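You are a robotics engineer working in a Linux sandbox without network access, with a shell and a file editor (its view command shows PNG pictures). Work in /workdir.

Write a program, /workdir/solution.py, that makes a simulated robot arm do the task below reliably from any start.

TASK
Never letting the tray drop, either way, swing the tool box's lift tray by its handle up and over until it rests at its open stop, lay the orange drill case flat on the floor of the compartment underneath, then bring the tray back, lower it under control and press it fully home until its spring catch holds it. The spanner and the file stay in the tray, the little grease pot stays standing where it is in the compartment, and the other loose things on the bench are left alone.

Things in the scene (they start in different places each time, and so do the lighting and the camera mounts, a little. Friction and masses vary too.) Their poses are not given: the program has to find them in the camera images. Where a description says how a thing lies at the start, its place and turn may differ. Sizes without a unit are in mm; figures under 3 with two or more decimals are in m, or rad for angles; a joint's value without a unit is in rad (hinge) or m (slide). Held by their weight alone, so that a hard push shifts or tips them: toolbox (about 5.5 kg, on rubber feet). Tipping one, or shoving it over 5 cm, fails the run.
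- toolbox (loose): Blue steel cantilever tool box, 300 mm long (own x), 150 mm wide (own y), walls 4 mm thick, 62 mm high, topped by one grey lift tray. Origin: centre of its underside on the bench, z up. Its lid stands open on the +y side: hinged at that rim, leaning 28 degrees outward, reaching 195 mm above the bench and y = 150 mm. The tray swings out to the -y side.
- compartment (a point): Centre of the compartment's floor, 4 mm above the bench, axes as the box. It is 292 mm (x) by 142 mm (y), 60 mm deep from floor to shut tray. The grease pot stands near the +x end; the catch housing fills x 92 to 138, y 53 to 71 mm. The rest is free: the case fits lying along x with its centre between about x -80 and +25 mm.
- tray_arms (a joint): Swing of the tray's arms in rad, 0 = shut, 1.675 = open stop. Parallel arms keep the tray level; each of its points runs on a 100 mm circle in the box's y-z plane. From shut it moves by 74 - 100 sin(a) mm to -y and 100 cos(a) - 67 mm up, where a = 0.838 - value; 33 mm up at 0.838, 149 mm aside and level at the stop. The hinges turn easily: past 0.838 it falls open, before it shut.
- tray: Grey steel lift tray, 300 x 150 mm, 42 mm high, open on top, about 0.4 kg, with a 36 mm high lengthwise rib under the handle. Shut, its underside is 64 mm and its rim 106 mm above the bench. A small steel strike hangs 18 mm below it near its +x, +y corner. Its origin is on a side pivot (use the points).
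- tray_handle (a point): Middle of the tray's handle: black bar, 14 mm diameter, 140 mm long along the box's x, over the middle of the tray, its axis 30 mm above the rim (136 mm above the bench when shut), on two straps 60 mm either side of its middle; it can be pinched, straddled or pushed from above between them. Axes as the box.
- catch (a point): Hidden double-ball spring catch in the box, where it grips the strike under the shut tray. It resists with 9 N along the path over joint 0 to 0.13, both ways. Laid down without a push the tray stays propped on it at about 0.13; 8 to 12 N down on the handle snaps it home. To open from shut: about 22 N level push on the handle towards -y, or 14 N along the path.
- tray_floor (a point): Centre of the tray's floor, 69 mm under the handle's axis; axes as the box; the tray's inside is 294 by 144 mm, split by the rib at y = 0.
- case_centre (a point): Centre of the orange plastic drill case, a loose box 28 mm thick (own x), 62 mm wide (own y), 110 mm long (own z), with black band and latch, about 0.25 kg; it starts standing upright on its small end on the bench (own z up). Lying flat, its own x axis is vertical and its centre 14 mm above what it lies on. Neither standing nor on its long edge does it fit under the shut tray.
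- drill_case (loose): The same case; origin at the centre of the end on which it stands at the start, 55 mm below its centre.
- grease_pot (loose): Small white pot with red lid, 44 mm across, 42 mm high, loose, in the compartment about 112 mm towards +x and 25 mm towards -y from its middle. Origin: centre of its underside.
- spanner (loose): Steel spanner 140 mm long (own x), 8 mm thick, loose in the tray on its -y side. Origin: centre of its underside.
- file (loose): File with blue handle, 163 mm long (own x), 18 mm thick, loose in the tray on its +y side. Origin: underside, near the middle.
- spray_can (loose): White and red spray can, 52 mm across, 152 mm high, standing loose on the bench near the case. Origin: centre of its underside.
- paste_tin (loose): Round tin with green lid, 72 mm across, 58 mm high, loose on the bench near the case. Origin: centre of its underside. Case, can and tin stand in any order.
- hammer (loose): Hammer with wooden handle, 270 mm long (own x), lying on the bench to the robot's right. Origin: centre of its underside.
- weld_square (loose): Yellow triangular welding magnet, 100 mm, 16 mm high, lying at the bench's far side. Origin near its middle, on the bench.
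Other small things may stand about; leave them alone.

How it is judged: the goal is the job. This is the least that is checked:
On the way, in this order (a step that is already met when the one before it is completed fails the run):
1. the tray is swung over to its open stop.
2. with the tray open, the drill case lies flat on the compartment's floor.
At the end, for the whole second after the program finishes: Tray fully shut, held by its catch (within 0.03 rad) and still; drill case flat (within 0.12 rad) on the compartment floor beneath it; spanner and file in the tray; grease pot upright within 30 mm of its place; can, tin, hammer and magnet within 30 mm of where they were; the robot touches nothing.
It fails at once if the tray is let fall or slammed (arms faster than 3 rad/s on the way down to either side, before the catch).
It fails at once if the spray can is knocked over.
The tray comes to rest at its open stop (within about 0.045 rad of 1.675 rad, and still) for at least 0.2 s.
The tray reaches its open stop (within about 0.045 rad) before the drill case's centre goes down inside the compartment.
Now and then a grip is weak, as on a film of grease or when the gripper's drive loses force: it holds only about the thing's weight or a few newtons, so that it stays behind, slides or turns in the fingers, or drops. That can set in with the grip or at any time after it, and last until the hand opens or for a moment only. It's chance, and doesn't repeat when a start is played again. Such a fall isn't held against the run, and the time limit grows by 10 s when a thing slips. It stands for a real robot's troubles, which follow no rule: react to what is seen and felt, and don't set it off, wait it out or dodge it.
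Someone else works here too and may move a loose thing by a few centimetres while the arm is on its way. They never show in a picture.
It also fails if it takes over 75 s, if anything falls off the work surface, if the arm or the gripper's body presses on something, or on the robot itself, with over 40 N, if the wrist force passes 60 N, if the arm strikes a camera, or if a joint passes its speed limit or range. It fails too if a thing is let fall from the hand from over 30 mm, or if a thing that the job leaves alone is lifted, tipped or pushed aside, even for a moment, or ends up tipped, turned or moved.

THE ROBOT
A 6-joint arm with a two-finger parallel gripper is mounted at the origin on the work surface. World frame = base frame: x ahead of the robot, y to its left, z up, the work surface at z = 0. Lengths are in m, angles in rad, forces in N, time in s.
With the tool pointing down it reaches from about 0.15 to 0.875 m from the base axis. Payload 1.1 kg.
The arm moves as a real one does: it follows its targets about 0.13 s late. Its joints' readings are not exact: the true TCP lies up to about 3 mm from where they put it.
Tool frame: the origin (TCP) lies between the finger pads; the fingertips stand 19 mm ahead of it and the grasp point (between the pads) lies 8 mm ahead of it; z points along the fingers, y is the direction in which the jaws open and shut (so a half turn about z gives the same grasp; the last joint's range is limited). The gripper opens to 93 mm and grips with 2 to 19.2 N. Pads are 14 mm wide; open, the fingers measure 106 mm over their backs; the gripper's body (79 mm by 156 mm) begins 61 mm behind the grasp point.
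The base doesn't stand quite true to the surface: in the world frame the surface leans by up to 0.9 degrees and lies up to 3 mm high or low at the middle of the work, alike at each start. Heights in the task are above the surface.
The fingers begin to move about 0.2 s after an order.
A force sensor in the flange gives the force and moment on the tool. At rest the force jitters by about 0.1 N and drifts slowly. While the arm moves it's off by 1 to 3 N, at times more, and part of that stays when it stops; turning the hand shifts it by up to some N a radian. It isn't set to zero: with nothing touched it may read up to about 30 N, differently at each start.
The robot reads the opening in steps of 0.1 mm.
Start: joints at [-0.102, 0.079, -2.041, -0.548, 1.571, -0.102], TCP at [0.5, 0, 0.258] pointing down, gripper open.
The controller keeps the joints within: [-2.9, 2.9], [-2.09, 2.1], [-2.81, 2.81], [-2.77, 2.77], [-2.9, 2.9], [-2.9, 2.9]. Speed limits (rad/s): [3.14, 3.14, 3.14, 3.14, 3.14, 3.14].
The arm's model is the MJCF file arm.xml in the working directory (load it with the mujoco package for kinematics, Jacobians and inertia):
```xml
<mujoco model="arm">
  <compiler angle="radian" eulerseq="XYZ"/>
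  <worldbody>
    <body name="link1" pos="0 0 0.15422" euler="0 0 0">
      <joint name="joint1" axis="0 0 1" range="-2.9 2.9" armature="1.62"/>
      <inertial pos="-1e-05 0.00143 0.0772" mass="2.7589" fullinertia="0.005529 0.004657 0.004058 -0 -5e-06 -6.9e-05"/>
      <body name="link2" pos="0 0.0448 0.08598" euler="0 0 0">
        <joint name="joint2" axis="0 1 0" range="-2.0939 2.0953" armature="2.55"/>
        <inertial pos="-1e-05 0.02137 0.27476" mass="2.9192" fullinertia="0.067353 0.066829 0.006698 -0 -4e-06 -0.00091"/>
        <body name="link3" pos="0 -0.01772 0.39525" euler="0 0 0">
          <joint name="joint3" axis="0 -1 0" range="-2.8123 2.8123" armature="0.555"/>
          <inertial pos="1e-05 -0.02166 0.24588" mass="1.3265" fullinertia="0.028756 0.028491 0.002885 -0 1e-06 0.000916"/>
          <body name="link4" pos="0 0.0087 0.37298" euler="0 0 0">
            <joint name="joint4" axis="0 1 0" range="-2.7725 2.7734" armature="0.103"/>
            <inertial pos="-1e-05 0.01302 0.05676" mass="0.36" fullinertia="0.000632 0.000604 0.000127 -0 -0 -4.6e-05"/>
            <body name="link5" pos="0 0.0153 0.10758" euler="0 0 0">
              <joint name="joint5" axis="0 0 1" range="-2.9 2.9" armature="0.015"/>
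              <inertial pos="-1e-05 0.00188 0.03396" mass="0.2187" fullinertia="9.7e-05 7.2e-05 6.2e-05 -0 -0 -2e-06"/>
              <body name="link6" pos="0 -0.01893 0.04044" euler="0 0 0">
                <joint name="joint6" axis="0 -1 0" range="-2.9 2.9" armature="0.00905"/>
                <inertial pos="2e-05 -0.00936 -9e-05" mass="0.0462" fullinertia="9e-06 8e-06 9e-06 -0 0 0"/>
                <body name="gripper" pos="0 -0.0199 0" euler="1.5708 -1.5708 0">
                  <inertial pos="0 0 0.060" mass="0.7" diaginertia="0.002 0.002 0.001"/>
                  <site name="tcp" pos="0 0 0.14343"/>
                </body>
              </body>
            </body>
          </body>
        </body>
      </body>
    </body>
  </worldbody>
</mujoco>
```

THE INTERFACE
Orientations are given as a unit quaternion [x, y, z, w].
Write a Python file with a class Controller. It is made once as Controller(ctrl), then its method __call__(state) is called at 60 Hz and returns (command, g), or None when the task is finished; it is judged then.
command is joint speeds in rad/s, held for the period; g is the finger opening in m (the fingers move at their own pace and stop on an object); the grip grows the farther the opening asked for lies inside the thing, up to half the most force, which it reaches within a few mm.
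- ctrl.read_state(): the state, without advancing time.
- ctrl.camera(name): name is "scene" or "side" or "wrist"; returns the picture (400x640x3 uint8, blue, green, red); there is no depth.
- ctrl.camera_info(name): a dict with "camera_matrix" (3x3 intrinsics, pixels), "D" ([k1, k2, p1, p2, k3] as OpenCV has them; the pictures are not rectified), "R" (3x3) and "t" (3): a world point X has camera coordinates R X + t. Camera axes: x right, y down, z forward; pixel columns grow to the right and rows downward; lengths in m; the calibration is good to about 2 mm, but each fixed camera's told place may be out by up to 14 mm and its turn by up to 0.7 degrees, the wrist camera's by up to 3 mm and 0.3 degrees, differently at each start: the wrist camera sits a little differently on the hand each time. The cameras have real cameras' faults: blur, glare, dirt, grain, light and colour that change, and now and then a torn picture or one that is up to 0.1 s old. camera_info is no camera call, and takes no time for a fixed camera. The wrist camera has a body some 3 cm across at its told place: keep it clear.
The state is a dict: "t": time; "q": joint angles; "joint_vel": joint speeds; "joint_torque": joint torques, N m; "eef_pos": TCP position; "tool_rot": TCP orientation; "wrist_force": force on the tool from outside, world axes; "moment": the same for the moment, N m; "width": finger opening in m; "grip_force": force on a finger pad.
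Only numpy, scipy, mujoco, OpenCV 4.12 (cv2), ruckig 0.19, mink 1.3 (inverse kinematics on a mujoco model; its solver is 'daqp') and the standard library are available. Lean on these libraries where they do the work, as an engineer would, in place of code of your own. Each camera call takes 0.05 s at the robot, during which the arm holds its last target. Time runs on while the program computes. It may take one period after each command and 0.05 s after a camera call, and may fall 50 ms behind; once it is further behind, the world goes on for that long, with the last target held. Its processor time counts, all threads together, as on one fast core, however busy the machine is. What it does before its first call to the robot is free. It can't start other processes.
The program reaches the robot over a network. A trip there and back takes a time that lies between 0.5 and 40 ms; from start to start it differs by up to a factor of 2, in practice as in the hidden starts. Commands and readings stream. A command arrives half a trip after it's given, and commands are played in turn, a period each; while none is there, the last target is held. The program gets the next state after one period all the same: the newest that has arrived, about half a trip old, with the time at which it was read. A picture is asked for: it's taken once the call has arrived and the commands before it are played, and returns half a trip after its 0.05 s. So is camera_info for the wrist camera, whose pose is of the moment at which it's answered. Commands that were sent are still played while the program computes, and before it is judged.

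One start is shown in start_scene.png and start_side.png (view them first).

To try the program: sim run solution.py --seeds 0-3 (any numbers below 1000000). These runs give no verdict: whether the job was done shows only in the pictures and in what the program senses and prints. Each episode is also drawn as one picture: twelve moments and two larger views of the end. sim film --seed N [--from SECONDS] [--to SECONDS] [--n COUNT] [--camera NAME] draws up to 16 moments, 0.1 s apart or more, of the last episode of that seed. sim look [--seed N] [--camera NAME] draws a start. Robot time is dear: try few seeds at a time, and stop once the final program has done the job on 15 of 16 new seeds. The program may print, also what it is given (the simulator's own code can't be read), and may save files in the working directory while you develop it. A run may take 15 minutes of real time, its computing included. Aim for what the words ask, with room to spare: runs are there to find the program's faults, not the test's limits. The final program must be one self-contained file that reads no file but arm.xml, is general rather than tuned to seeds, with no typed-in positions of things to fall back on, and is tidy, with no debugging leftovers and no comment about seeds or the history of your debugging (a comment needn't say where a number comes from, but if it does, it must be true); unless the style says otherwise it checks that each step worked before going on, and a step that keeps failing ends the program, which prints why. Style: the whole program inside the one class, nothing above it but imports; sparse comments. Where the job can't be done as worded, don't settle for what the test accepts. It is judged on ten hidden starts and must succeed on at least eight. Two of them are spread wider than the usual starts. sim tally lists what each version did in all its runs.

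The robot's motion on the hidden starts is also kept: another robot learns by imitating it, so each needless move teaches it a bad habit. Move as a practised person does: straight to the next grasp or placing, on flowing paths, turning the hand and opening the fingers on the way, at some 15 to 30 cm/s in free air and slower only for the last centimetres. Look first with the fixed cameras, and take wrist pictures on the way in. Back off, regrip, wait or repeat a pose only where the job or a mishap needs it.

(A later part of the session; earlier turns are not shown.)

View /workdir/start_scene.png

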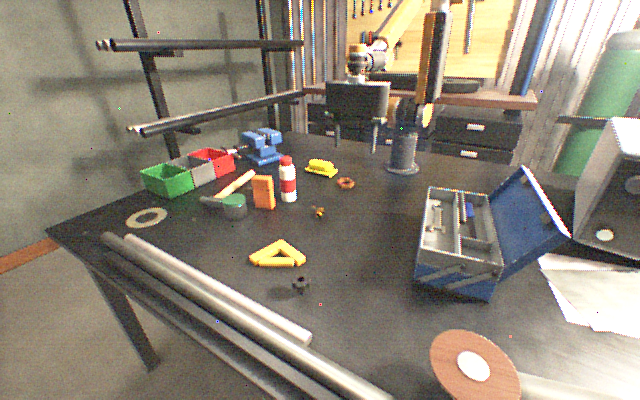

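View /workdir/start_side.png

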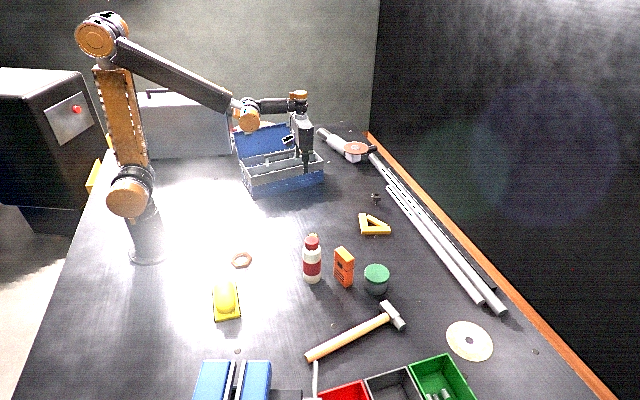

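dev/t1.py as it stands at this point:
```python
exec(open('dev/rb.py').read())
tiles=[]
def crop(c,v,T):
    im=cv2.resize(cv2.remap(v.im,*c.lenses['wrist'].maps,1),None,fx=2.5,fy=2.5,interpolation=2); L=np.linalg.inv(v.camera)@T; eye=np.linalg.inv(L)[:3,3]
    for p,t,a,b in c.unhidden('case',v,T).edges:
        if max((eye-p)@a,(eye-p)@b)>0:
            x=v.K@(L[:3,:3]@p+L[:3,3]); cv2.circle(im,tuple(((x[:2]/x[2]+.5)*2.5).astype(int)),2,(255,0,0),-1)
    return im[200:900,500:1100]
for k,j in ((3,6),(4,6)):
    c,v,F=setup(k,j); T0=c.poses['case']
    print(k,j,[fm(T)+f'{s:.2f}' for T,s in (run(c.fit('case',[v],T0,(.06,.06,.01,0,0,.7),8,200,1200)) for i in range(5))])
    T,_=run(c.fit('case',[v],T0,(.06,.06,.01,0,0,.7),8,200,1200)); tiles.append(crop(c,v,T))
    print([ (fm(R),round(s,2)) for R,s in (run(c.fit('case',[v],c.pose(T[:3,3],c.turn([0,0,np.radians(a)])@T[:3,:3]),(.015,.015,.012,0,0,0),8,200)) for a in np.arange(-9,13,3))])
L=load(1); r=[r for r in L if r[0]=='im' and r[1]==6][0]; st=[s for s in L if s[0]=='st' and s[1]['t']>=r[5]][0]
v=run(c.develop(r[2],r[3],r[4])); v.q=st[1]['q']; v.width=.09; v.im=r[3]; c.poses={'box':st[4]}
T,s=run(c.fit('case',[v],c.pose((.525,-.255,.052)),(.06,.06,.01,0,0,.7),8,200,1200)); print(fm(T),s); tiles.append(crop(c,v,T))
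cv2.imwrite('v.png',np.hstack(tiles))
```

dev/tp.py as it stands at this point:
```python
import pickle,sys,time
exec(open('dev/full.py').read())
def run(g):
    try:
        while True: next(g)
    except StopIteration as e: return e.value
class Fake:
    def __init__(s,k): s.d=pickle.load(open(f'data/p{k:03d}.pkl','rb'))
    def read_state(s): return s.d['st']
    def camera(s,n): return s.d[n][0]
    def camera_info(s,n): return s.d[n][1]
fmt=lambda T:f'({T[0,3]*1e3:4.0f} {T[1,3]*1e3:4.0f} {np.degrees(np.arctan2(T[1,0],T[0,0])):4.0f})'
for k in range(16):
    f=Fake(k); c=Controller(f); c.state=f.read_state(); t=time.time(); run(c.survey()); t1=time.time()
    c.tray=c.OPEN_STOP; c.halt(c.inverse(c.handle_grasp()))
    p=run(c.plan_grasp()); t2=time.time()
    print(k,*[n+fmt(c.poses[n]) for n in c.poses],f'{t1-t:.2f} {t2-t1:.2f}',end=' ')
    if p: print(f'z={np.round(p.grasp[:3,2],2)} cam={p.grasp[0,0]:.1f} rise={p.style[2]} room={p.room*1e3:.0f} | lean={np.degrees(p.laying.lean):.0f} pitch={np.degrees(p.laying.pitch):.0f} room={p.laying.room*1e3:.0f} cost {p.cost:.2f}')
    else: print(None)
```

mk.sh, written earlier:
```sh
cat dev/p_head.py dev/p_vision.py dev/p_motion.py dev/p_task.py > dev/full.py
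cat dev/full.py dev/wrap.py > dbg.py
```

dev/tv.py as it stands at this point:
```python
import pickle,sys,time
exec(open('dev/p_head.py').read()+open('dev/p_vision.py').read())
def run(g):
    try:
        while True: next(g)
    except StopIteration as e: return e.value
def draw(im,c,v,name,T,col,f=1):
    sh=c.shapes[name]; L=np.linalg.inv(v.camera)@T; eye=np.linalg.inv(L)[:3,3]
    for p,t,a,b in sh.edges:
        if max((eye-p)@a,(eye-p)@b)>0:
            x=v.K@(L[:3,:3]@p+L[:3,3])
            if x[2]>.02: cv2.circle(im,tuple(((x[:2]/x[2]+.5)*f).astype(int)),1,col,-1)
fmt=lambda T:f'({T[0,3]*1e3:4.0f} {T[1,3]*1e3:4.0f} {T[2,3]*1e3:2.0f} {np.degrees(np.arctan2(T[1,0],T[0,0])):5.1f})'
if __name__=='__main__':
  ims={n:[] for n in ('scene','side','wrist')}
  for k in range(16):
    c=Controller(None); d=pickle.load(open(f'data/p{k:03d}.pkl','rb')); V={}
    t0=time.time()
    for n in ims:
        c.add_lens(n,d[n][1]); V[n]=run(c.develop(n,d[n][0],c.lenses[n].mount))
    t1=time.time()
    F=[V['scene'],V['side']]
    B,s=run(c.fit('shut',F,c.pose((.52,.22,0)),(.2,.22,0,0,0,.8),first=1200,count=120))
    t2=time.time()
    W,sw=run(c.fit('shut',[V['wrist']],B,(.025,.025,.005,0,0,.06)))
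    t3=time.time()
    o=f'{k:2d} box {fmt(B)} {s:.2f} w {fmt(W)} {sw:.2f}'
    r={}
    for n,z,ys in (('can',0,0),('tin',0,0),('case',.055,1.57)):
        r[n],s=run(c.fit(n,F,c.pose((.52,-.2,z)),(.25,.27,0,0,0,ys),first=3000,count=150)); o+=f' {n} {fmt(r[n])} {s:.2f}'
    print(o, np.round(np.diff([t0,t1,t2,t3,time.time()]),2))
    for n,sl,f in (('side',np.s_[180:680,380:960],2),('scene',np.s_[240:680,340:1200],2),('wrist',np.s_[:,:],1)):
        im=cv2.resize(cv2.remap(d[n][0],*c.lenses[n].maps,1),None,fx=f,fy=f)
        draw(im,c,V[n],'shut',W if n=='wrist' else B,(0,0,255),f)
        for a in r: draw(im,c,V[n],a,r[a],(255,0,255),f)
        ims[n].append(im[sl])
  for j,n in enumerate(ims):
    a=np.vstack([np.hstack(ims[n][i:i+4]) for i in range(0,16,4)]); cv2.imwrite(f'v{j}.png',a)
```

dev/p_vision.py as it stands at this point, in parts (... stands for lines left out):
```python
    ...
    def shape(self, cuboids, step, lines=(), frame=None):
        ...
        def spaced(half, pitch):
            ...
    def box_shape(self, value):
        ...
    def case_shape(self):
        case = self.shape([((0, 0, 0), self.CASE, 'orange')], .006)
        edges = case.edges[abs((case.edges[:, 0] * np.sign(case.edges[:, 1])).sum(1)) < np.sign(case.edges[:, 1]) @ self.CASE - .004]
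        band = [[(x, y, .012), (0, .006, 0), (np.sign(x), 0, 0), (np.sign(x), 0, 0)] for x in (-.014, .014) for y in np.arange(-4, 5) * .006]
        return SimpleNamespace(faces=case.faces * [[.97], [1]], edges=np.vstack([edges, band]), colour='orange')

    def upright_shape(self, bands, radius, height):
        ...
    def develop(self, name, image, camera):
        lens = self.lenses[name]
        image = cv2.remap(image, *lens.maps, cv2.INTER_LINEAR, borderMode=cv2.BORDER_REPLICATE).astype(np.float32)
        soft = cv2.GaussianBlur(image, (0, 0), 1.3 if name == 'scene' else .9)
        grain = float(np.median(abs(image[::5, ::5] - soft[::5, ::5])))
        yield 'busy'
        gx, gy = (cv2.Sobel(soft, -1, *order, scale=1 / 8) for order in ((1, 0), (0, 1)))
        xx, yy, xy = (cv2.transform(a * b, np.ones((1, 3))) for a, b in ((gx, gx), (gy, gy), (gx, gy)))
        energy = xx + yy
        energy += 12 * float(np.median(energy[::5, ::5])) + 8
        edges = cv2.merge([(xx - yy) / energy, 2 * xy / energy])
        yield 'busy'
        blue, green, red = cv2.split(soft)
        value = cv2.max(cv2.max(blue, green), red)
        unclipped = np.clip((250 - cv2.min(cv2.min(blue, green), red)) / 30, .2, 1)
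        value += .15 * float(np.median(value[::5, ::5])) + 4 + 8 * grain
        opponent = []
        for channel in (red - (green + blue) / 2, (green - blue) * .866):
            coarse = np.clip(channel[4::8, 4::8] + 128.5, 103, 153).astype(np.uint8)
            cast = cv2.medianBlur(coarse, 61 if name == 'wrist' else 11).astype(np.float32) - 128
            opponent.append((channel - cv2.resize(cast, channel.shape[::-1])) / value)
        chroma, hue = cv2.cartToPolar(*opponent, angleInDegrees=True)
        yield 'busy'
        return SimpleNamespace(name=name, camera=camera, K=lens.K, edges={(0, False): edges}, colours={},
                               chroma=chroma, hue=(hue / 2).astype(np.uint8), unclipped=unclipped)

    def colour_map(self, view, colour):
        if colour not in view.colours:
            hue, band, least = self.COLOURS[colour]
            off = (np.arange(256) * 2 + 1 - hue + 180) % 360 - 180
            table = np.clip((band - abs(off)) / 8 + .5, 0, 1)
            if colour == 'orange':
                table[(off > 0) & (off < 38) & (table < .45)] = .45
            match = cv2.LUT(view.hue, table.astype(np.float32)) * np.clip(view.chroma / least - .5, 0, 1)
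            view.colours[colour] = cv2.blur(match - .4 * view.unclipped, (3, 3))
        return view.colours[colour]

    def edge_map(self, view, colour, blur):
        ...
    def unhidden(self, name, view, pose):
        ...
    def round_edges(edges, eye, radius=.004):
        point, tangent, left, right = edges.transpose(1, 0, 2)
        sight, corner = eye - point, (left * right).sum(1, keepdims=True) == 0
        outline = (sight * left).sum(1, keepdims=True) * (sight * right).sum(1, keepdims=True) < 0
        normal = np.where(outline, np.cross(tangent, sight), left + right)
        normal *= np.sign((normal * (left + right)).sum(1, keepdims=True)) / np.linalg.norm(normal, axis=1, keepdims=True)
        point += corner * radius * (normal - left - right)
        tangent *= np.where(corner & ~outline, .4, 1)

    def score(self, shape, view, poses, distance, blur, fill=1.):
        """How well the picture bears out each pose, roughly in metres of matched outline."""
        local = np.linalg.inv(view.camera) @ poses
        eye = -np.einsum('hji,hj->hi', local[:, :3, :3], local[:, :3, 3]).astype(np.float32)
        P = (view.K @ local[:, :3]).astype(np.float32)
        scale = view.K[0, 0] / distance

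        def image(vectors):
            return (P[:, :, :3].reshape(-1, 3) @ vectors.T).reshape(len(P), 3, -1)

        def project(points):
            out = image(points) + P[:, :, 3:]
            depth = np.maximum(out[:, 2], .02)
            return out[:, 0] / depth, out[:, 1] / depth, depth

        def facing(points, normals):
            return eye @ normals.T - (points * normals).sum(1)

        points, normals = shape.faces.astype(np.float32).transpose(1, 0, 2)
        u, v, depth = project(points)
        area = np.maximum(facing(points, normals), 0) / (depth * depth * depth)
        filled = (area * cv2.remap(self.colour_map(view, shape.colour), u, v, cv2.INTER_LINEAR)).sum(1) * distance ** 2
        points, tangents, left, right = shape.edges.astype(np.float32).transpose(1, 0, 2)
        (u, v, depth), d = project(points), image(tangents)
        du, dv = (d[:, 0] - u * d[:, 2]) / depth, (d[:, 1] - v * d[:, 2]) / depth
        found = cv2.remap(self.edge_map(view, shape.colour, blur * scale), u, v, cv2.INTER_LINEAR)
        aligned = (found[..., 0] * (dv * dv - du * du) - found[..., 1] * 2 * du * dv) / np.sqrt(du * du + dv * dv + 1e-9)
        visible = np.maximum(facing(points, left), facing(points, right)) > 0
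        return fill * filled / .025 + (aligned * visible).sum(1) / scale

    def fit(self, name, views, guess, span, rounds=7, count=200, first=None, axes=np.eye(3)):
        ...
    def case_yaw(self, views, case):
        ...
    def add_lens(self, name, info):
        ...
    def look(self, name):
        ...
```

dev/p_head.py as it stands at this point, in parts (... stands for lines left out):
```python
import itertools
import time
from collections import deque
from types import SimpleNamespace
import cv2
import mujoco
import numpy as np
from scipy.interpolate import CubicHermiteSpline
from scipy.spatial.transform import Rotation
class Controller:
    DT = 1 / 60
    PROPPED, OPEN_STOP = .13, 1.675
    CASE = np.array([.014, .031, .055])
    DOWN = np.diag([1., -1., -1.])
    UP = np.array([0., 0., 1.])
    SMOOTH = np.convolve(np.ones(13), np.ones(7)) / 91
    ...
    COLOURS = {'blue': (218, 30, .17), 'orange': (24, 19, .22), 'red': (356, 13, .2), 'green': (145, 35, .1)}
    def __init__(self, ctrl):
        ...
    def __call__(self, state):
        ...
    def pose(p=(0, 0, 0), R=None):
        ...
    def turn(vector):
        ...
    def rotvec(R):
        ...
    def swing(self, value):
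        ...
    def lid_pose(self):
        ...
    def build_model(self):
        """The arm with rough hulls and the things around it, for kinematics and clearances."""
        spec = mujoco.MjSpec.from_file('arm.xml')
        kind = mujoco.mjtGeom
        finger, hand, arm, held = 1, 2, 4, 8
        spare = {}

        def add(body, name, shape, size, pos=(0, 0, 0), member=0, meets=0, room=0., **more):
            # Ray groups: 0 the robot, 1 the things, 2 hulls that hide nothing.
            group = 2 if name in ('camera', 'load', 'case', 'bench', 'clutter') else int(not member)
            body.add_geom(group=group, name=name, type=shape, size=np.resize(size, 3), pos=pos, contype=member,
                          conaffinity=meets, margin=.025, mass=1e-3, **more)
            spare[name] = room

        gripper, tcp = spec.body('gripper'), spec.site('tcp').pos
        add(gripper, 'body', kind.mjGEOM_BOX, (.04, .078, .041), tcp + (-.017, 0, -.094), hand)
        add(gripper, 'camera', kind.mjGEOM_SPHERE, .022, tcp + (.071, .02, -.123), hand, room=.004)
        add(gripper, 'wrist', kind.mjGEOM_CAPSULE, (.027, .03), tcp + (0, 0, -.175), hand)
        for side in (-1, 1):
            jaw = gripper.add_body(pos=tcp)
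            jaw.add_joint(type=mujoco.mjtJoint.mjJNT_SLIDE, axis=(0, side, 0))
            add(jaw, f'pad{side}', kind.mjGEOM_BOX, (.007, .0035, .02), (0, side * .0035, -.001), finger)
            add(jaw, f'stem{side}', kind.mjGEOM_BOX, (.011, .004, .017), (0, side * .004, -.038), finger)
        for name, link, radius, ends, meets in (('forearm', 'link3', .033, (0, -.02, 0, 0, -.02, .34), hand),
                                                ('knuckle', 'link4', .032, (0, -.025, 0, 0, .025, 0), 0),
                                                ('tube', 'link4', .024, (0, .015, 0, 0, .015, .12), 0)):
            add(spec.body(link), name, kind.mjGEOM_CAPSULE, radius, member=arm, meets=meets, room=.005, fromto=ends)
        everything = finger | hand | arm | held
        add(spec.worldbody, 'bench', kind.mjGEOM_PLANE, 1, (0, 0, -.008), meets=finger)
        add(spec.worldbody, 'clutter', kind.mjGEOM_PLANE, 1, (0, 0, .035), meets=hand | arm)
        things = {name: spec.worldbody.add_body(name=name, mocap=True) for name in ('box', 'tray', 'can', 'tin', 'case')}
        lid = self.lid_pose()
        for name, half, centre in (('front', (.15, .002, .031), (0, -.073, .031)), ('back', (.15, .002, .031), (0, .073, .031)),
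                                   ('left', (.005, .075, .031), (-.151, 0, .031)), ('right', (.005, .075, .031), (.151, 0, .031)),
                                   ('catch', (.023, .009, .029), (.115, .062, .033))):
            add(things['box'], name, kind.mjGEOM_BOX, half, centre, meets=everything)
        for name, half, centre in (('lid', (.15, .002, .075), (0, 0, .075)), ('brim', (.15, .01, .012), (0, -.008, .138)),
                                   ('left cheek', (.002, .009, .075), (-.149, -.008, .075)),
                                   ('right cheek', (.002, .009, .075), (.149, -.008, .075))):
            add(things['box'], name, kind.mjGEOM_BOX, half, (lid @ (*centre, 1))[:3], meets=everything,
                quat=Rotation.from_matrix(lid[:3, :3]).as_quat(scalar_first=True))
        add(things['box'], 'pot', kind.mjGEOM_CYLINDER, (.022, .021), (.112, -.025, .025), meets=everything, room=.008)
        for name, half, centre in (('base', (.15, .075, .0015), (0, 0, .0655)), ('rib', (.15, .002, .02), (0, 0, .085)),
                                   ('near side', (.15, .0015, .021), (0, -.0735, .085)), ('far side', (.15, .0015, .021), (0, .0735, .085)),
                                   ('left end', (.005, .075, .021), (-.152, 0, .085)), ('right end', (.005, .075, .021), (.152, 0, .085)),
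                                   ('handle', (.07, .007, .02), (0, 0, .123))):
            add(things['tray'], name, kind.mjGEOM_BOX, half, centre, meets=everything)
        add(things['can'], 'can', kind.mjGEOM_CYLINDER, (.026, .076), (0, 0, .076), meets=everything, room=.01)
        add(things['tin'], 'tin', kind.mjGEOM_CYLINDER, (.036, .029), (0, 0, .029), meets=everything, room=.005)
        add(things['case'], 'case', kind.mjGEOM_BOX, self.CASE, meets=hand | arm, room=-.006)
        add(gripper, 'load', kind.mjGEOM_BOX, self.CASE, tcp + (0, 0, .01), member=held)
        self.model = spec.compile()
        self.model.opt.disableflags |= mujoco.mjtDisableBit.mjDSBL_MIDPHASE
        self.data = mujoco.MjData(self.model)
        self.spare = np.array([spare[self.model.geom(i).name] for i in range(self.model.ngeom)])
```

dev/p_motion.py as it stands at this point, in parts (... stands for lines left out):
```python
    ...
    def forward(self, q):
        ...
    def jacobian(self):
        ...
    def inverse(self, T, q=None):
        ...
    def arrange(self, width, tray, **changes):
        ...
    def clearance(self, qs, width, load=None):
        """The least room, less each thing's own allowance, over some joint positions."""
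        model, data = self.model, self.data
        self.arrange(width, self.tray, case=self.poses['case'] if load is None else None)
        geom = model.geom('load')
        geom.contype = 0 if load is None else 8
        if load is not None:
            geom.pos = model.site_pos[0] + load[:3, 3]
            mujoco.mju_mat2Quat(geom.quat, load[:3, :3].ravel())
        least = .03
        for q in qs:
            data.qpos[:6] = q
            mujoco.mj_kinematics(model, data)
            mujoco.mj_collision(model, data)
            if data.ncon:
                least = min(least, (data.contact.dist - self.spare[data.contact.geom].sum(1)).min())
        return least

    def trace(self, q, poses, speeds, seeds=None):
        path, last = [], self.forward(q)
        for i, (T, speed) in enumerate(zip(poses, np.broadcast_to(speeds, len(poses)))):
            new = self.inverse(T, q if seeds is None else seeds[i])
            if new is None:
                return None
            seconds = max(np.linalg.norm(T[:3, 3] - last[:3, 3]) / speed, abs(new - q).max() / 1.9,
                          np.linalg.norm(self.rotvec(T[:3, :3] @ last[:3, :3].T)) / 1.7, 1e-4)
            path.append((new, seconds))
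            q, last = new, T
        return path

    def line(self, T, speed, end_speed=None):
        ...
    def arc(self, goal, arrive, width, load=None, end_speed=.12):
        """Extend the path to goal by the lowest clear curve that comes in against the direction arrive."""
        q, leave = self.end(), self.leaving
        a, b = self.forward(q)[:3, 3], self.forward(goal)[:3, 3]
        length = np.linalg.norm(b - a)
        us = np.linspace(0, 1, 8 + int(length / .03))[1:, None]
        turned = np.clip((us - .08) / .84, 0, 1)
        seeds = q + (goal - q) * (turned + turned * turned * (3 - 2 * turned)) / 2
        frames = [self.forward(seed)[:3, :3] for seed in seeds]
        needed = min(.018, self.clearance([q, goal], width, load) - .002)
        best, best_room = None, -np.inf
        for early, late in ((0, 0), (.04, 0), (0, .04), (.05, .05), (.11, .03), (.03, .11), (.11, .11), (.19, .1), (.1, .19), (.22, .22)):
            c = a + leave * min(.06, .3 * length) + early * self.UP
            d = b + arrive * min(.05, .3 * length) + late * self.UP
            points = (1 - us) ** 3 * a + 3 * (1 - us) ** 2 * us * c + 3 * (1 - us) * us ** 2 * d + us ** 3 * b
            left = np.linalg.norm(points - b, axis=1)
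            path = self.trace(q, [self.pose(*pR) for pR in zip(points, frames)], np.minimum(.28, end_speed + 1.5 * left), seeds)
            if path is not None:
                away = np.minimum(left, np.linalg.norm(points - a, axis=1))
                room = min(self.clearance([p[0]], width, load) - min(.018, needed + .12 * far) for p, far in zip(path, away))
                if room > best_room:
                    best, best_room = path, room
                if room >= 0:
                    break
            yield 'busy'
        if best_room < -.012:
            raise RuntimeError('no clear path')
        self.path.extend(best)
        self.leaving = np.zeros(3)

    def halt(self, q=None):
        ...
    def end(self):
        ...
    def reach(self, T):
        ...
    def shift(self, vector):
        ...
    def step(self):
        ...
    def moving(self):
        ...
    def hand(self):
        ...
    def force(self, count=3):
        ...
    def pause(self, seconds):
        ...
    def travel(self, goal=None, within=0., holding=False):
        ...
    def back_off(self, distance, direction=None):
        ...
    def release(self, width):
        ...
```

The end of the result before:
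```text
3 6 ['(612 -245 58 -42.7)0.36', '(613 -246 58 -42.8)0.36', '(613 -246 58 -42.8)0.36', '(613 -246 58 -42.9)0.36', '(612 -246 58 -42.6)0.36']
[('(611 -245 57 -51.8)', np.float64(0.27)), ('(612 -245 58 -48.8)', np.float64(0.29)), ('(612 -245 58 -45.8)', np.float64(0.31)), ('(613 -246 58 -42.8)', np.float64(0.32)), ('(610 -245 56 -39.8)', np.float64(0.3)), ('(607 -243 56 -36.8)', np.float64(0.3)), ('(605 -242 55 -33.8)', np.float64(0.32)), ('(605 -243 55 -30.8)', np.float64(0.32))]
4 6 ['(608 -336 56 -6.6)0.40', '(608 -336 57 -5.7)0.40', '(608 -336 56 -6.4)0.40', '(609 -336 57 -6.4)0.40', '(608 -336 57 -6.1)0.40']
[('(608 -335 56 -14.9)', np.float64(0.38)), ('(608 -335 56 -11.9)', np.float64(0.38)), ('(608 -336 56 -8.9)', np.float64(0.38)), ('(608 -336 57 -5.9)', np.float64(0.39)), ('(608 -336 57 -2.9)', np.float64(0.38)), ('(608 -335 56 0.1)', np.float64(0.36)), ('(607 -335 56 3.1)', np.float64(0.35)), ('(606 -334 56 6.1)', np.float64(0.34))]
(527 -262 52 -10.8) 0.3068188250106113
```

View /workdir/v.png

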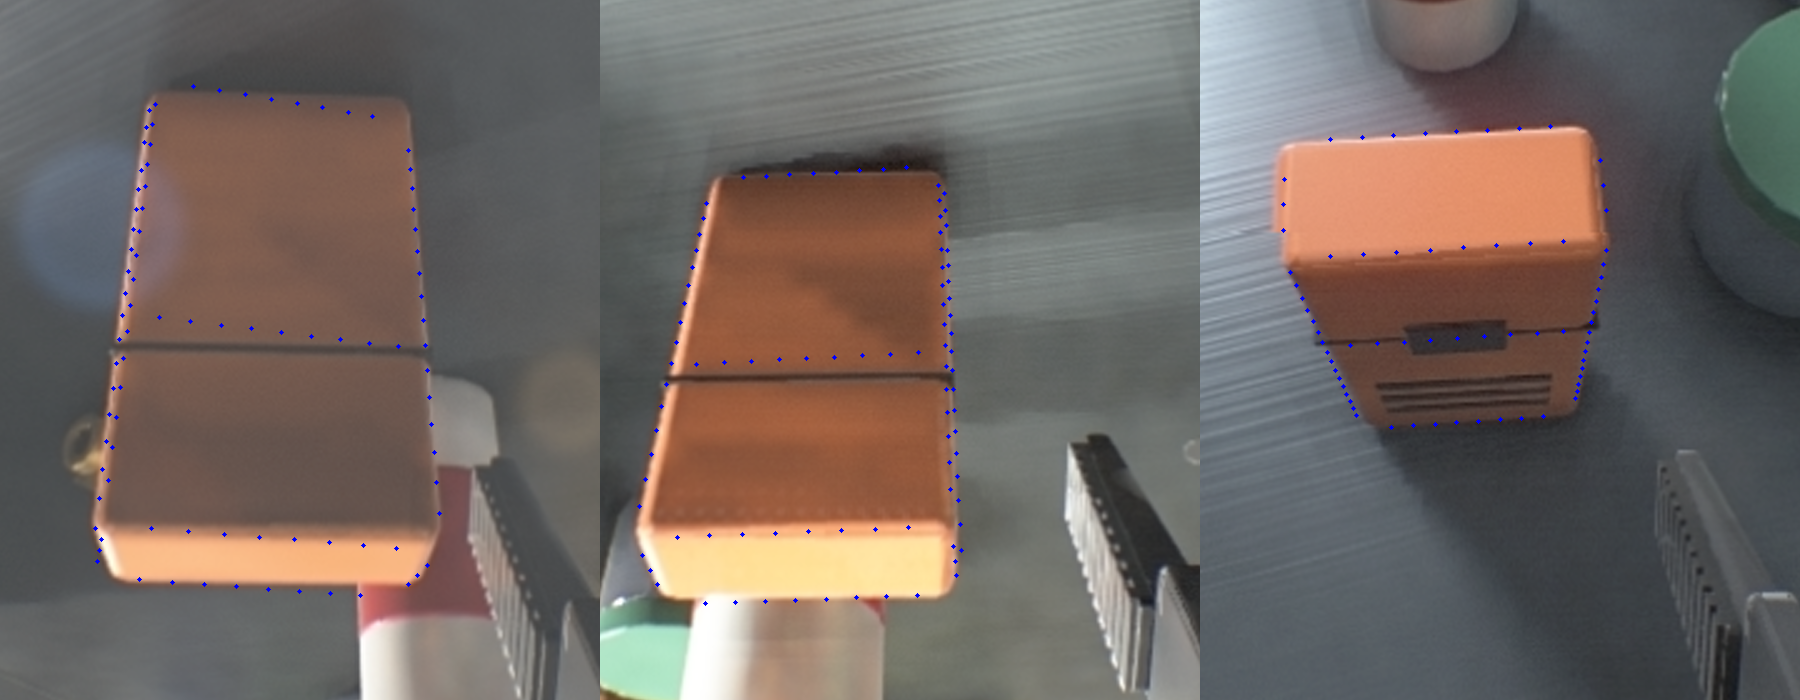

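```bash
cd /workdir; python - <<'E'
v=open('dev/p_vision.py').read()
a=v.index("        sight, corner = eye - point"); b=v.index("        normal = np.where(outline")
v=v[:a]+"""        sight = (eye - point) / np.linalg.norm(eye - point, axis=1, keepdims=True)
        corner = (left * right).sum(1, keepdims=True) == 0
        cosines = np.stack([(sight * left).sum(1, keepdims=True), (sight * right).sum(1, keepdims=True)])
        outline = cosines.prod(0) < 0
"""+v[b:]
v=v.replace("tangent *= np.where(corner & ~outline, .4, 1)","tangent *= np.where(corner & ~outline, np.clip(2 * cosines.min(0) - .3, .01, .6), 1)")
v=v.replace("(x, y, .012)","(x, y, .0155)")
v=v.replace("""        return SimpleNamespace(faces=case.faces * [[.97], [1]], edges=np.vstack([edges, band]), colour='orange')""","""        edges = np.vstack([edges, band])
        edges[edges[:, 1, 2] == 0, 1] *= 1.6
        return SimpleNamespace(faces=case.faces * [[.97], [1]], edges=edges, colour='orange')""")
open('dev/p_vision.py','w').write(v)
E
sh dev/mk.sh; OPENBLAS_NUM_THREADS=1 python dev/t1.py;  OPENBLAS_NUM_THREADS=1 python dev/tp.py | cut -c1-100
```

View /workdir/v.png

```text
3 6 ['(613 -247 58 -32.6)0.51', '(610 -245 56 -42.3)0.45', '(610 -245 56 -42.5)0.44', '(613 -247 58 -32.4)0.51', '(613 -247 57 -32.8)0.51']
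[('(611 -246 57 -42.5)', np.float64(0.39)), ('(610 -246 56 -39.5)', np.float64(0.41)), ('(613 -246 58 -36.5)', np.float64(0.43)), ('(613 -247 58 -33.5)', np.float64(0.45)), ('(613 -247 58 -30.5)', np.float64(0.44)), ('(612 -246 57 -27.5)', np.float64(0.43)), ('(612 -246 57 -24.5)', np.float64(0.41)), ('(610 -247 57 -21.5)', np.float64(0.4))]
4 6 ['(607 -335 56 -10.8)0.54', '(608 -336 57 -6.3)0.52', '(608 -336 56 -6.6)0.52', '(608 -336 56 -6.6)0.52', '(608 -336 57 -6.5)0.52']
[('(608 -335 56 -15.3)', np.float64(0.51)), ('(608 -335 56 -12.3)', np.float64(0.52)), ('(607 -335 56 -9.3)', np.float64(0.52)), ('(608 -336 56 -6.3)', np.float64(0.51)), ('(608 -336 56 -3.3)', np.float64(0.49)), ('(608 -335 56 -0.3)', np.float64(0.46)), ('(607 -335 56 2.7)', np.float64(0.43)), ('(606 -334 56 5.7)', np.float64(0.4))]
(527 -262 51 -11.5) 0.41990144626822884
0 box( 561  189  -16) case( 435 -168   -5) can( 597 -268    0) tin( 502 -352    0) 0.51 0.17 z=[ 0.6
1 box( 557  133   16) case( 526 -268  -10) can( 657 -295    0) tin( 547 -380    0) 0.49 0.11 z=[ 0.6
2 box( 535  215  -13) case( 613 -210  -30) can( 474 -195    0) tin( 543 -355    0) 0.47 0.11 z=[-0.5
3 box( 531   29    3) case( 528 -265    0) can( 635 -221    0) tin( 429 -224    0) 0.57 0.32 z=[ 0.5
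4 box( 567  105  -14) case( 602 -335  -10) can( 525 -310    0) tin( 442 -244    0) 0.48 0.11 z=[-0.6
5 box( 489  250   -7) case( 471 -512  -30) can( 652 -259    0) tin( 485 -262    0) 0.44 0.13 z=[ 0.5
6 box( 502  191   -4) case( 520 -184  -10) can( 604 -242    0) tin( 599 -326    0) 0.52 0.11 z=[ 0.6
7 box( 536  206   -9) case( 647 -198   25) can( 471 -225    0) tin( 558 -366    0) 0.50 0.19 z=[-0.6
8 box( 563  201   11) case( 569 -407    0) can( 421 -266    0) tin( 618 -281    0) 0.51 0.18 z=[ 0.7
9 box( 516  139   10) case( 643 -269   35) can( 642 -380    0) tin( 453 -223    0) 0.52 0.14 z=[-0.6
10 box( 567  145  -11) case( 538 -330   30) can( 441 -210    0) tin( 605 -215    0) 0.53 0.19 z=[ 0.
11 box( 526  184  -15) case( 520 -343    5) can( 628 -371    0) tin( 418 -247    0) 0.53 0.15 z=[ 0.
12 box( 447  279  -10) case( 547 -184  -10) can( 552 -339    0) tin( 629 -212    0) 0.61 0.24 z=[ 0.
13 box( 562  118   -8) case( 599 -276   10) can( 670 -206    0) tin( 446 -288    0) 0.57 0.14 z=[ 0.
14 box( 570   17   14) case( 391 -219   -5) can( 602 -247    0) tin( 541 -351    0) 0.52 0.11 z=[ 0.
15 box( 507  116  -15) case( 413 -379   25) can( 620 -250    0) tin( 516 -312    0) 0.52 0.15 z=[ 0.
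```

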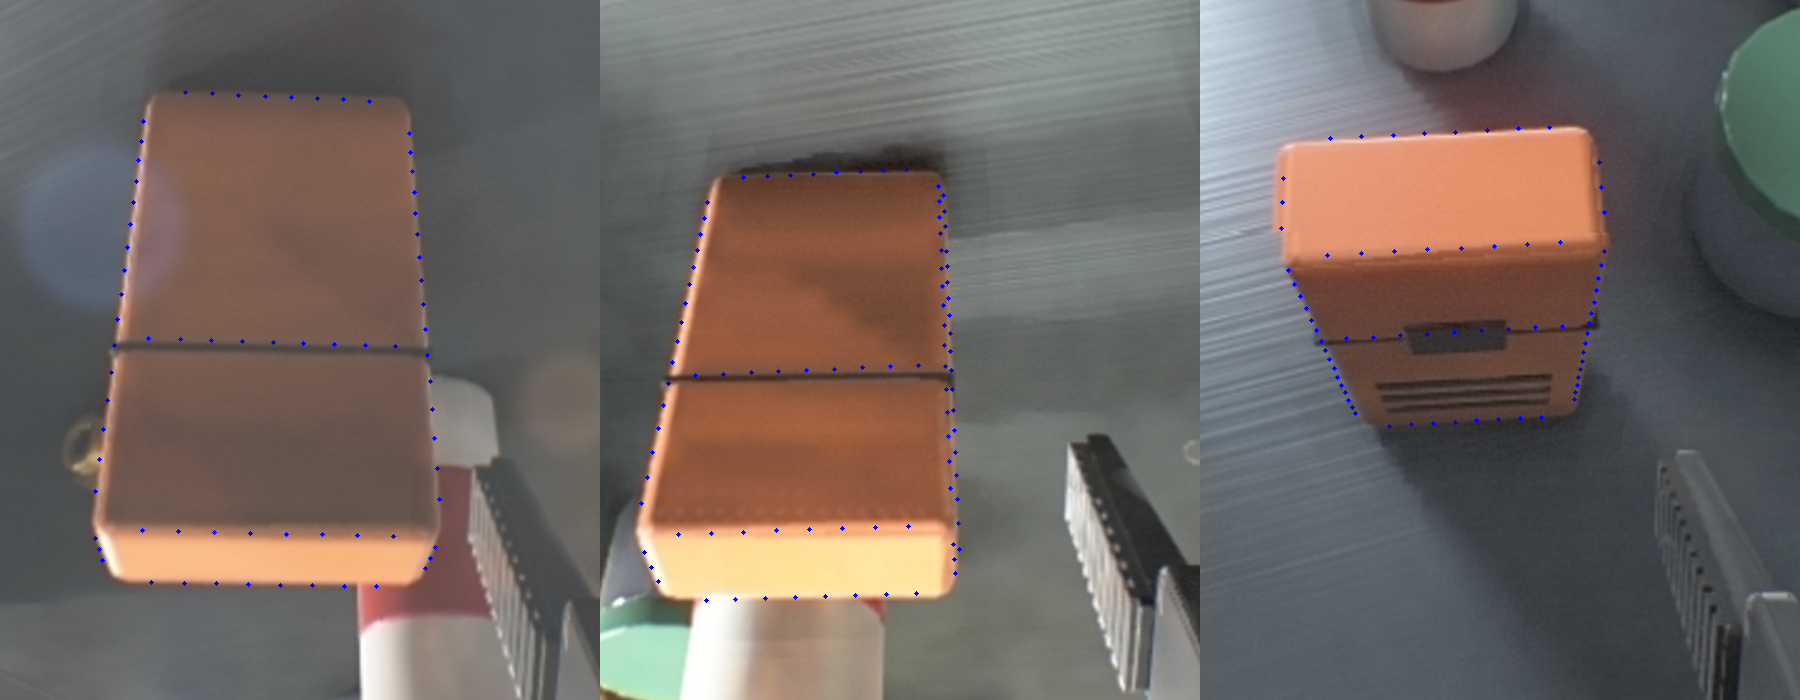

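```bash
cd /workdir; python - <<'E'
v=open('dev/p_vision.py').read()
a=v.index("        sight = (eye - point) /"); b=v.index("        normal = np.where(outline")
v=v[:a]+"""        sight, corner = eye - point, (left * right).sum(1, keepdims=True) == 0
        outline = (sight * left).sum(1, keepdims=True) * (sight * right).sum(1, keepdims=True) < 0
"""+v[b:]
v=v.replace("        tangent *= np.where(corner & ~outline, np.clip(2 * cosines.min(0) - .3, .01, .6), 1)\n","")
v=v.replace("(x, y, .0155)","(x, y, .0168)")
v=v.replace("""        visible = np.maximum(facing(points, left), facing(points, right)) > 0
        return fill * filled / .025 + (aligned * visible).sum(1) / scale""","""        a, b = facing(points, left) / depth, facing(points, right) / depth
        # An inner edge beside a face seen edge-on would count the outline twice.
        inner = np.where(abs((left * right).sum(1)) < .5, np.clip(2.5 * np.minimum(a, b) - .35, 0, .8), 1)
        weight = np.where(a * b < 0, 1, inner * (a > 0))
        return fill * filled / .025 + (aligned * weight).sum(1) / scale""")
open('dev/p_vision.py','w').write(v)
E
sh dev/mk.sh; OPENBLAS_NUM_THREADS=1 python dev/t1.py | grep -v float64
cat > dev/t2.py <<'E'
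exec(open('dev/rb.py').read())
c,v,F=setup(4,6); c.poses['case']=F[0][3]
L=[r for r in load(4) if r[0]=='st']; c.state=L[-1][1]; c.halt(L[-1][2]); print(c.lead)
c.load=np.linalg.inv(c.hand())@c.poses['case']; c.back_off(.025,c.UP)
p=c.plan_laying(c.load,c.lead); print(p.side,p.lean,p.pitch)
tr=c.trace
def t(q,poses,sp,seeds=None):
    r=tr(q,poses,sp,seeds); print(None if r is None else np.round([c.clearance([x[0]],.062,c.load)*1e3 for x in r])); return r
c.trace=t
g=c.reach(c.pose(.075*c.UP)@p.poses[0]); print(g)
run(c.arc(g,c.UP,.062,c.load))
E
python dev/t2.py
```

```text
3 6 ['(613 -247 57 -31.8)0.52', '(613 -247 57 -32.5)0.52', '(613 -247 57 -32.1)0.52', '(613 -247 57 -31.6)0.52', '(613 -246 58 -42.5)0.54']
4 6 ['(607 -336 56 -6.8)0.59', '(608 -336 56 -6.8)0.60', '(608 -336 57 -6.7)0.59', '(610 -337 57 -6.6)0.59', '(608 -336 56 -6.6)0.59']
(527 -262 52 -11.5) 0.4373634629688978
[-0.52048381  0.9740696  -1.07168135  0.01225709  1.37078347 -0.35877207]
-1 -0.17453292519943295 0.8751652132242738
[ 0.13334649  0.3987864  -2.00330675 -0.76674866  1.40852363  1.95135084]
[   0.   -2.   -5.  -12.  -19.   -4.   15. -272. -205.  -17. -344.  -78.
  -35. -200.    5.  -12.  -10.    8.   23.   30.   30.]
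[   0.   -2.   -5.  -12.  -19.   -4.   15. -239.   12. -205.    3.  -86.
  -33. -206.    6.   -7.   -6.    8.   23.   30.   30.]
[   0.   -2.   -5.  -12.  -19.   -4.   15. -237.   11. -205.    4.  -90.
  -31.  -15. -188.    4.    4.    8.   23.   30.   30.]
[   0.   -2.   -5.  -12.  -19.   -4.   15.   30. -121.   15. -304.   -3.
  -16. -191.   12.   14.   12.   30.   23.   30.   30.]
[   0.   -2.   -5.  -12.  -19.   -4.   15. -133.   30.   30. -300.   -0.
   -9. -193.   12.   14.   10.    8.   23.   30.   30.]
[   0.   -2.   -5.  -12.  -19.   -4.   15. -239.  -66.   28. -299.    2.
    5.   11.   30.   30.   30.   27.   23.   30.   30.]
[   0.   -2.   -5.  -12.  -19.   -3.   17.   30.   30.   30. -229.   27.
   26.   28.   30.   30.   30.   30.   23.   30.   30.]
[ 0. -2. -5. -6.  8. 23. 30. 30. 30. 30. 30. 30. 30. 30. 30. 30. 30. 30.
 23. 30. 30.]
[  0.  -2.  -5. -12. -15.   3.  24.  30.  30.  30.  30.  30.  30.  30.
  30.  30.  30.  30.  30.  30.  30.]
[ 0. -2. -5. 13. 30. 30. 30. 30. 30. 30. 30. 30. 30. 30. 30. 30. 30. 30.
 30. 30. 30.]
Traceback (most recent call last):
  File "/workdir/dev/t2.py", line 11, in <module>
    run(c.arc(g,c.UP,.062,c.load))
    ~~~^^^^^^^^^^^^^^^^^^^^^^^^^^^
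  File "<string>", line 6, in run
  File "<string>", line 488, in arc
RuntimeError: no clear path
```

```bash
cd /workdir; python - <<'E'
v=open('dev/p_vision.py').read()
v=v.replace("""        energy += 12 * float(np.median(energy[::5, ::5])) + 8
""","""        energy = .7 * cv2.dilate(energy, np.ones((5, 5))) + 10 * float(np.median(energy[::5, ::5])) + 6
""")
open('dev/p_vision.py','w').write(v)
h=open('dev/p_head.py').read()
h=h.replace("        spare = {}\n","        roles = {}\n")
h=h.replace("""            body.add_geom(group=group, name=name, type=shape, size=np.resize(size, 3), pos=pos, contype=member,
                          conaffinity=meets, margin=.025, mass=1e-3, **more)
            spare[name] = room
""","""            body.add_geom(name=name, type=shape, size=np.resize(size, 3), pos=pos, group=group, mass=1e-3, **more)
            roles[name] = member, meets, room
""")
a=h.index("        self.model.opt.disableflags")
h=h[:a]+"""        self.data = mujoco.MjData(self.model)
        member, meets, room = zip(*(roles[self.model.geom(i).name] for i in range(self.model.ngeom)))
        self.pairs = np.argwhere(np.bitwise_and.outer(member, meets))
        self.allowance = np.take(room, self.pairs).sum(1)

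"""
open('dev/p_head.py','w').write(h)
m=open('dev/p_motion.py').read()
a=m.index("        geom.contype = 0 if"); b=m.index("    def trace(")
m=m[:a]+"""        if load is not None:
            geom.pos = model.site_pos[0] + load[:3, 3]
            mujoco.mju_mat2Quat(geom.quat, load[:3, :3].ravel())
        mover, fixed = self.pairs.T
        wanted = (mover != geom.id) | (load is not None)
        least = .025
        for q in qs:
            data.qpos[:6] = q
            mujoco.mj_kinematics(model, data)
            local = np.einsum('pji,pj->pi', data.geom_xmat[fixed].reshape(-1, 3, 3), data.geom_xpos[mover] - data.geom_xpos[fixed])
            outside = np.maximum(abs(local - model.geom_aabb[fixed, :3]) - model.geom_aabb[fixed, 3:], 0)
            bound = np.linalg.norm(outside, axis=1) - model.geom_rbound[mover] - self.allowance
            for i in np.flatnonzero(wanted & (bound < least)):
                least = min(least, mujoco.mj_geomDistance(model, data, mover[i], fixed[i], .05, None) - self.allowance[i])
        return least

"""+m[b:]
a=m.index("        turned = np.clip((us"); b=m.index("            c = a + leave")
m=m[:a]+"""        needed = min(.018, self.clearance([q], width, load) - .002), min(.018, self.clearance([goal], width, load) - .002)
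        best, best_room = None, -np.inf
        for early, late in ((0, 0), (.04, 0), (0, .04), (.05, .05), (.1, .03), (.03, .1), (.1, .1), (.17, .04), (.17, .11), (.11, .18), (.24, .18)):
            turned = np.clip((us - .08 - early) / (.84 - early), 0, 1)
            seeds = q + (goal - q) * (turned + turned * turned * (3 - 2 * turned)) / 2
            frames = [self.forward(seed)[:3, :3] for seed in seeds]
"""+m[b:]
m=m.replace("""                away = np.minimum(left, np.linalg.norm(points - a, axis=1))
                room = min(self.clearance([p[0]], width, load) - min(.018, needed + .12 * far) for p, far in zip(path, away))
""","""                wanted = np.minimum(needed[0] + .08 * np.linalg.norm(points - a, axis=1), needed[1] + .08 * left).clip(max=.018)
                room = min(self.clearance([stop], width, load) - gap for (stop, _), gap in zip(path, wanted))
""")
m=m.replace("if best_room < -.012:","if best_room < -.016:").replace("if room >= 0:","if room >= -.001:")
open('dev/p_motion.py','w').write(m)
E
sh dev/mk.sh; OPENBLAS_NUM_THREADS=1 python dev/t1.py | sed 's/np.float64//g'; time python dev/t2.py; OPENBLAS_NUM_THREADS=1 python dev/tp.py
```

```text
3 6 ['(613 -247 57 -31.5)0.51', '(613 -247 57 -31.7)0.51', '(613 -247 57 -32.7)0.50', '(613 -247 57 -31.9)0.51', '(613 -247 57 -31.9)0.51']
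[('(615 -247 58 -40.6)', (0.38)), ('(613 -247 57 -37.6)', (0.41)), ('(613 -247 57 -34.6)', (0.43)), ('(614 -247 57 -31.6)', (0.45)), ('(613 -247 57 -28.6)', (0.43)), ('(612 -247 57 -25.6)', (0.39)), ('(610 -247 56 -22.6)', (0.36)), ('(615 -249 58 -19.6)', (0.33))]
4 6 ['(607 -336 55 -6.8)0.52', '(607 -336 55 -6.8)0.54', '(608 -336 56 -6.8)0.54', '(609 -337 57 -6.8)0.54', '(607 -336 56 -6.7)0.53']
[('(607 -335 56 -15.7)', (0.47)), ('(608 -336 56 -12.7)', (0.49)), ('(608 -336 56 -9.7)', (0.51)), ('(608 -336 56 -6.7)', (0.53)), ('(607 -335 56 -3.7)', (0.45)), ('(607 -335 56 -0.7)', (0.42)), ('(606 -334 55 2.3)', (0.4)), ('(605 -334 55 5.3)', (0.37))]
(527 -262 51 -10.9) 0.41143836020415087
[-0.52048381  0.9740696  -1.07168135  0.01225709  1.37078347 -0.35877207]
-1 -0.17453292519943295 0.8751652132242738
[ 0.13334649  0.3987864  -2.00330675 -0.76674866  1.40852363  1.95135084]
[  0.  -2.  -5. -12. -19.  -4.  15.  25.   9. -17. -10. -10. -35. -15.
   5. -12. -10.   8.  23.  25.  25.]
[  0.  -2.  -6. -12. -19.  -5.  16.  25.  12.  -7.   0.  -8. -33. -16.
   6.  -7.  -6.   8.  22.  25.  25.]
[  0.  -2.  -5. -12. -19.  -4.  15.  25.   0.  -8.   4.  -7. -31. -15.
   9.   0.   4.   9.  23.  25.  25.]
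[  0.  -2.  -6. -12. -19.  -5.  16.  25.  21.  15.   0.  -3. -16.  -9.
   0.  14.  12.  12.  22.  25.  25.]
[  0.  -2.  -6. -12. -18.  -6.  17.  25.  25.  25.  24.  -3. -12.  -6.
  10.  12.   9.   9.  22.  25.  25.]
[  0.  -2.  -6. -12. -19.  -5.  16.  25.  25.  25.  25.  -0.   0.   7.
  17.  25.  25.  24.  24.  25.  25.]
[  0.  -2.  -6. -12. -18.  -5.  17.  25.  25.  25.  25.  20.  19.  21.
  25.  25.  25.  25.  25.  25.  25.]
[  0.  -2.  -6. -11.  -7.   6.  25.  25.  25.  25.  25.  18.  11.  12.
  15.  25.  19.  14.  22.  25.  25.]
[  0.  -2.  -6. -11.   1.  16.  25.  25.  25.  25.  25.  25.  25.  25.
  25.  25.  25.  25.  25.  25.  25.]
[  0.  -2.  -6. -12. -13.   5.  25.  25.  25.  25.  25.  25.  25.  25.
  25.  25.  25.  25.  25.  25.  25.]
[ 0. -2. -5. 16. 25. 25. 25. 25. 25. 25. 25. 25. 25. 25. 25. 25. 25. 25.
 25. 25. 25.]
0 box( 562  188  -16) case( 432 -169   -5) can( 596 -270    0) tin( 501 -350    0) 0.48 0.17 z=[ 0.64 -0.06 -0.77] cam=0.8 rise=0 room=19 | lean=0 pitch=50 room=13 cost 1.58
1 box( 559  133   16) case( 524 -271  -15) can( 656 -296    0) tin( 548 -379    0) 0.55 0.06 z=[ 0.62 -0.17 -0.77] cam=0.7 rise=0 room=20 | lean=15 pitch=35 room=11 cost 1.35
2 box( 536  216  -13) case( 612 -212  -30) can( 473 -196    0) tin( 543 -355    0) 0.54 0.13 z=[-0.56  0.32 -0.77] cam=0.7 rise=0 room=19 | lean=-10 pitch=40 room=10 cost 1.54
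3 box( 531   30    3) case( 528 -265    0) can( 634 -221    0) tin( 431 -224    0) 0.62 0.26 z=[ 0.5   0.   -0.87] cam=-0.9 rise=0.015 room=5 | lean=0 pitch=60 room=11 cost 2.98
4 box( 567  104  -14) case( 601 -335  -10) can( 525 -310    0) tin( 442 -245    0) 0.55 0.11 z=[-0.63  0.11 -0.77] cam=0.8 rise=0 room=19 | lean=-10 pitch=40 room=10 cost 1.60
5 box( 489  250   -6) case( 470 -513  -30) can( 656 -259    0) tin( 632 -609    0) 0.57 0.15 z=[ 0.56 -0.32 -0.77] cam=0.7 rise=0 room=20 | lean=15 pitch=35 room=11 cost 1.44
6 box( 503  191   -4) case( 520 -183   -5) can( 603 -245    0) tin( 600 -324    0) 0.51 0.16 z=[ 0.64 -0.06 -0.77] cam=0.8 rise=0 room=20 | lean=15 pitch=35 room=11 cost 1.47
7 box( 539  206   -9) case( 648 -198   20) can( 470 -226    0) tin( 558 -366    0) 0.51 0.14 z=[-0.6  -0.22 -0.77] cam=-0.7 rise=0 room=20 | lean=15 pitch=35 room=11 cost 1.49
8 box( 563  201   11) case( 569 -408    0) can( 421 -266    0) tin( 618 -281    0) 0.49 0.21 z=[-0.64  0.   -0.77] cam=0.8 rise=0 room=19 | lean=-5 pitch=45 room=17 cost 1.44
9 box( 517  139   10) case( 645 -267   15) can( 642 -380    0) tin( 454 -221    0) 0.55 0.15 z=[-0.62 -0.17 -0.77] cam=-0.7 rise=0 room=20 | lean=15 pitch=35 room=11 cost 1.57
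10 box( 566  145  -11) case( 539 -329   25) can( 440 -211    0) tin( 603 -221    0) 0.57 0.37 z=[ 0.69  0.32 -0.64] cam=0.6 rise=0.015 room=25 | lean=5 pitch=45 room=15 cost 1.38
11 box( 527  183  -15) case( 518 -345    5) can( 627 -372    0) tin( 418 -247    0) 0.57 0.15 z=[ 0.64  0.06 -0.77] cam=-0.8 rise=0 room=19 | lean=-5 pitch=45 room=14 cost 1.49
12 box( 447  279  -10) case( 557 -179  -10) can( 552 -338    0) tin( 628 -213    0) 0.54 0.25 z=[ 0.63 -0.11 -0.77] cam=0.8 rise=0 room=20 | lean=0 pitch=50 room=13 cost 1.45
13 box( 562  117   -8) case( 602 -275   10) can( 669 -207    0) tin( 447 -287    0) 0.54 0.17 z=[ 0.63  0.11 -0.77] cam=0.8 rise=0 room=20 | lean=0 pitch=50 room=13 cost 1.33
14 box( 568   16   14) case( 391 -216   -5) can( 605 -243    0) tin( 544 -348    0) 0.58 0.10 z=[ 0.64 -0.06 -0.77] cam=0.8 rise=0 room=20 | lean=15 pitch=35 room=11 cost 1.43
15 box( 507  116  -15) case( 413 -379   25) can( 626 -238    0) tin( 516 -313    0) 0.55 0.21 z=[ 0.69  0.32 -0.64] cam=-0.6 rise=0 room=23 | lean=0 pitch=40 room=18 cost 1.23

real	0m1.081s
user	0m1.317s
sys	0m0.122s
```

```bash
cd /workdir; python - <<'E'
h=open('dev/p_head.py').read()
h=h.replace("        self.data = mujoco.MjData","        self.model.geom('load').sameframe = 0\n        self.data = mujoco.MjData")
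open('dev/p_head.py','w').write(h)
v=open('dev/p_vision.py').read()
v=v.replace("""            view.colours[colour] = cv2.blur(""","""            if view.name != 'wrist' and colour in ('red', 'green'):
                match *= np.clip(2 - 4 * cv2.blur(match, (45, 45)), 0, 1)
            view.colours[colour] = cv2.blur(""")
open('dev/p_vision.py','w').write(v)
E
sh dev/mk.sh; python dev/t2.py; OPENBLAS_NUM_THREADS=1 python dev/tp.py | cut -c1-100
```

```text
[-0.52048381  0.9740696  -1.07168135  0.01225709  1.37078347 -0.35877207]
-1 -0.17453292519943295 0.8751652132242738
[ 0.13334649  0.3987864  -2.00330675 -0.76674866  1.40852363  1.95135084]
[ 25.  24.  19.  11.   4.   3.  15.  25.  15.  -7. -10. -10. -30. -35.
  -9.   0.  -7.  -3.   2.   8.  11.]
[ 25.  23.  19.  12.   4.   4.  16.  25.  21.  -1.   3.  -4. -24. -30.
 -10.   9.  -5.  -1.   3.   0.  11.]
[ 25.  24.  19.  11.   4.   3.  15.   0.   0.  -0.   4.  -1. -19. -23.
  -7.  15.   5.   7.   9.   8.  11.]
[ 25.  23.  19.  13.   5.   4.  16.  25.  25.  15.   0.   0. -10.  -9.
   3.  16.  13.  11.  12.   9.  11.]
[25. 23. 19. 14.  6.  6. 18. 25. 25. 25. 25. 12. -9. -7.  2. 15. 10.  8.
 10.  8. 11.]
[25. 23. 19. 12.  4.  4. 16. 25. 25. 25. 25. 18.  2.  0. 16. 25. 25.  0.
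 21. 13. 11.]
[25. 23. 19. 14.  7.  6. 18. 25. 25. 25. 25. 25. 20. 21. 25. 25. 25. 25.
 22.  0. 11.]
[25. 23. 19. 14.  8. 10. 25. 25. 25. 25. 25. 23. 12. 11. 15.  0. 20. 14.
 13.  9. 11.]
[25. 23. 19. 14.  8. 16. 25. 25. 25. 25. 25. 25. 25. 25. 25. 25. 25. 25.
  0. 15. 11.]
[25. 23. 19. 14.  7.  8. 25. 25. 25. 25. 25. 25. 25. 25. 25. 25. 25. 25.
 25.  0. 11.]
[25. 23. 19. 19. 25. 25. 25. 25. 25. 25. 25. 25. 25. 25. 25. 25. 25. 25.
 25. 22. 11.]
0 box( 562  188  -16) case( 432 -169   -5) can( 596 -270    0) tin( 501 -350    0) 0.57 0.26 z=[ 0.6
1 box( 559  133   16) case( 524 -271  -15) can( 656 -296    0) tin( 548 -379    0) 0.54 0.08 z=[ 0.6
2 box( 536  216  -13) case( 612 -212  -30) can( 473 -196    0) tin( 543 -355    0) 0.52 0.11 z=[-0.5
3 box( 531   30    3) case( 528 -265    0) can( 634 -221    0) tin( 431 -224    0) 0.56 0.27 z=[ 0.5
4 box( 567  104  -14) case( 601 -335  -10) can( 525 -310    0) tin( 442 -245    0) 0.55 0.13 z=[-0.6
5 box( 489  250   -6) case( 470 -513  -30) can( 656 -259    0) tin( 477 -287    0) 0.52 0.16 z=[ 0.5
6 box( 503  191   -4) case( 520 -183   -5) can( 603 -245    0) tin( 600 -324    0) 0.51 0.16 z=[ 0.6
7 box( 539  206   -9) case( 648 -198   20) can( 470 -226    0) tin( 558 -366    0) 0.55 0.14 z=[-0.6
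8 box( 563  201   11) case( 569 -408    0) can( 421 -266    0) tin( 618 -281    0) 0.53 0.19 z=[-0.6
9 box( 517  139   10) case( 645 -267   15) can( 642 -380    0) tin( 454 -221    0) 0.55 0.14 z=[-0.6
10 box( 566  145  -11) case( 539 -329   25) can( 440 -211    0) tin( 603 -221    0) 0.59 0.35 z=[ 0.
11 box( 527  183  -15) case( 518 -345    5) can( 627 -372    0) tin( 418 -247    0) 0.51 0.12 z=[ 0.
12 box( 447  279  -10) case( 557 -179  -10) can( 552 -338    0) tin( 628 -213    0) 0.56 0.16 z=[ 0.
13 box( 562  117   -8) case( 602 -275   10) can( 669 -207    0) tin( 447 -287    0) 0.59 0.13 z=[ 0.
14 box( 568   16   14) case( 391 -216   -5) can( 605 -243    0) tin( 544 -348    0) 0.49 0.09 z=[ 0.
15 box( 507  116  -15) case( 413 -379   25) can( 626 -238    0) tin( 516 -313    0) 0.54 0.24 z=[ 0.
```

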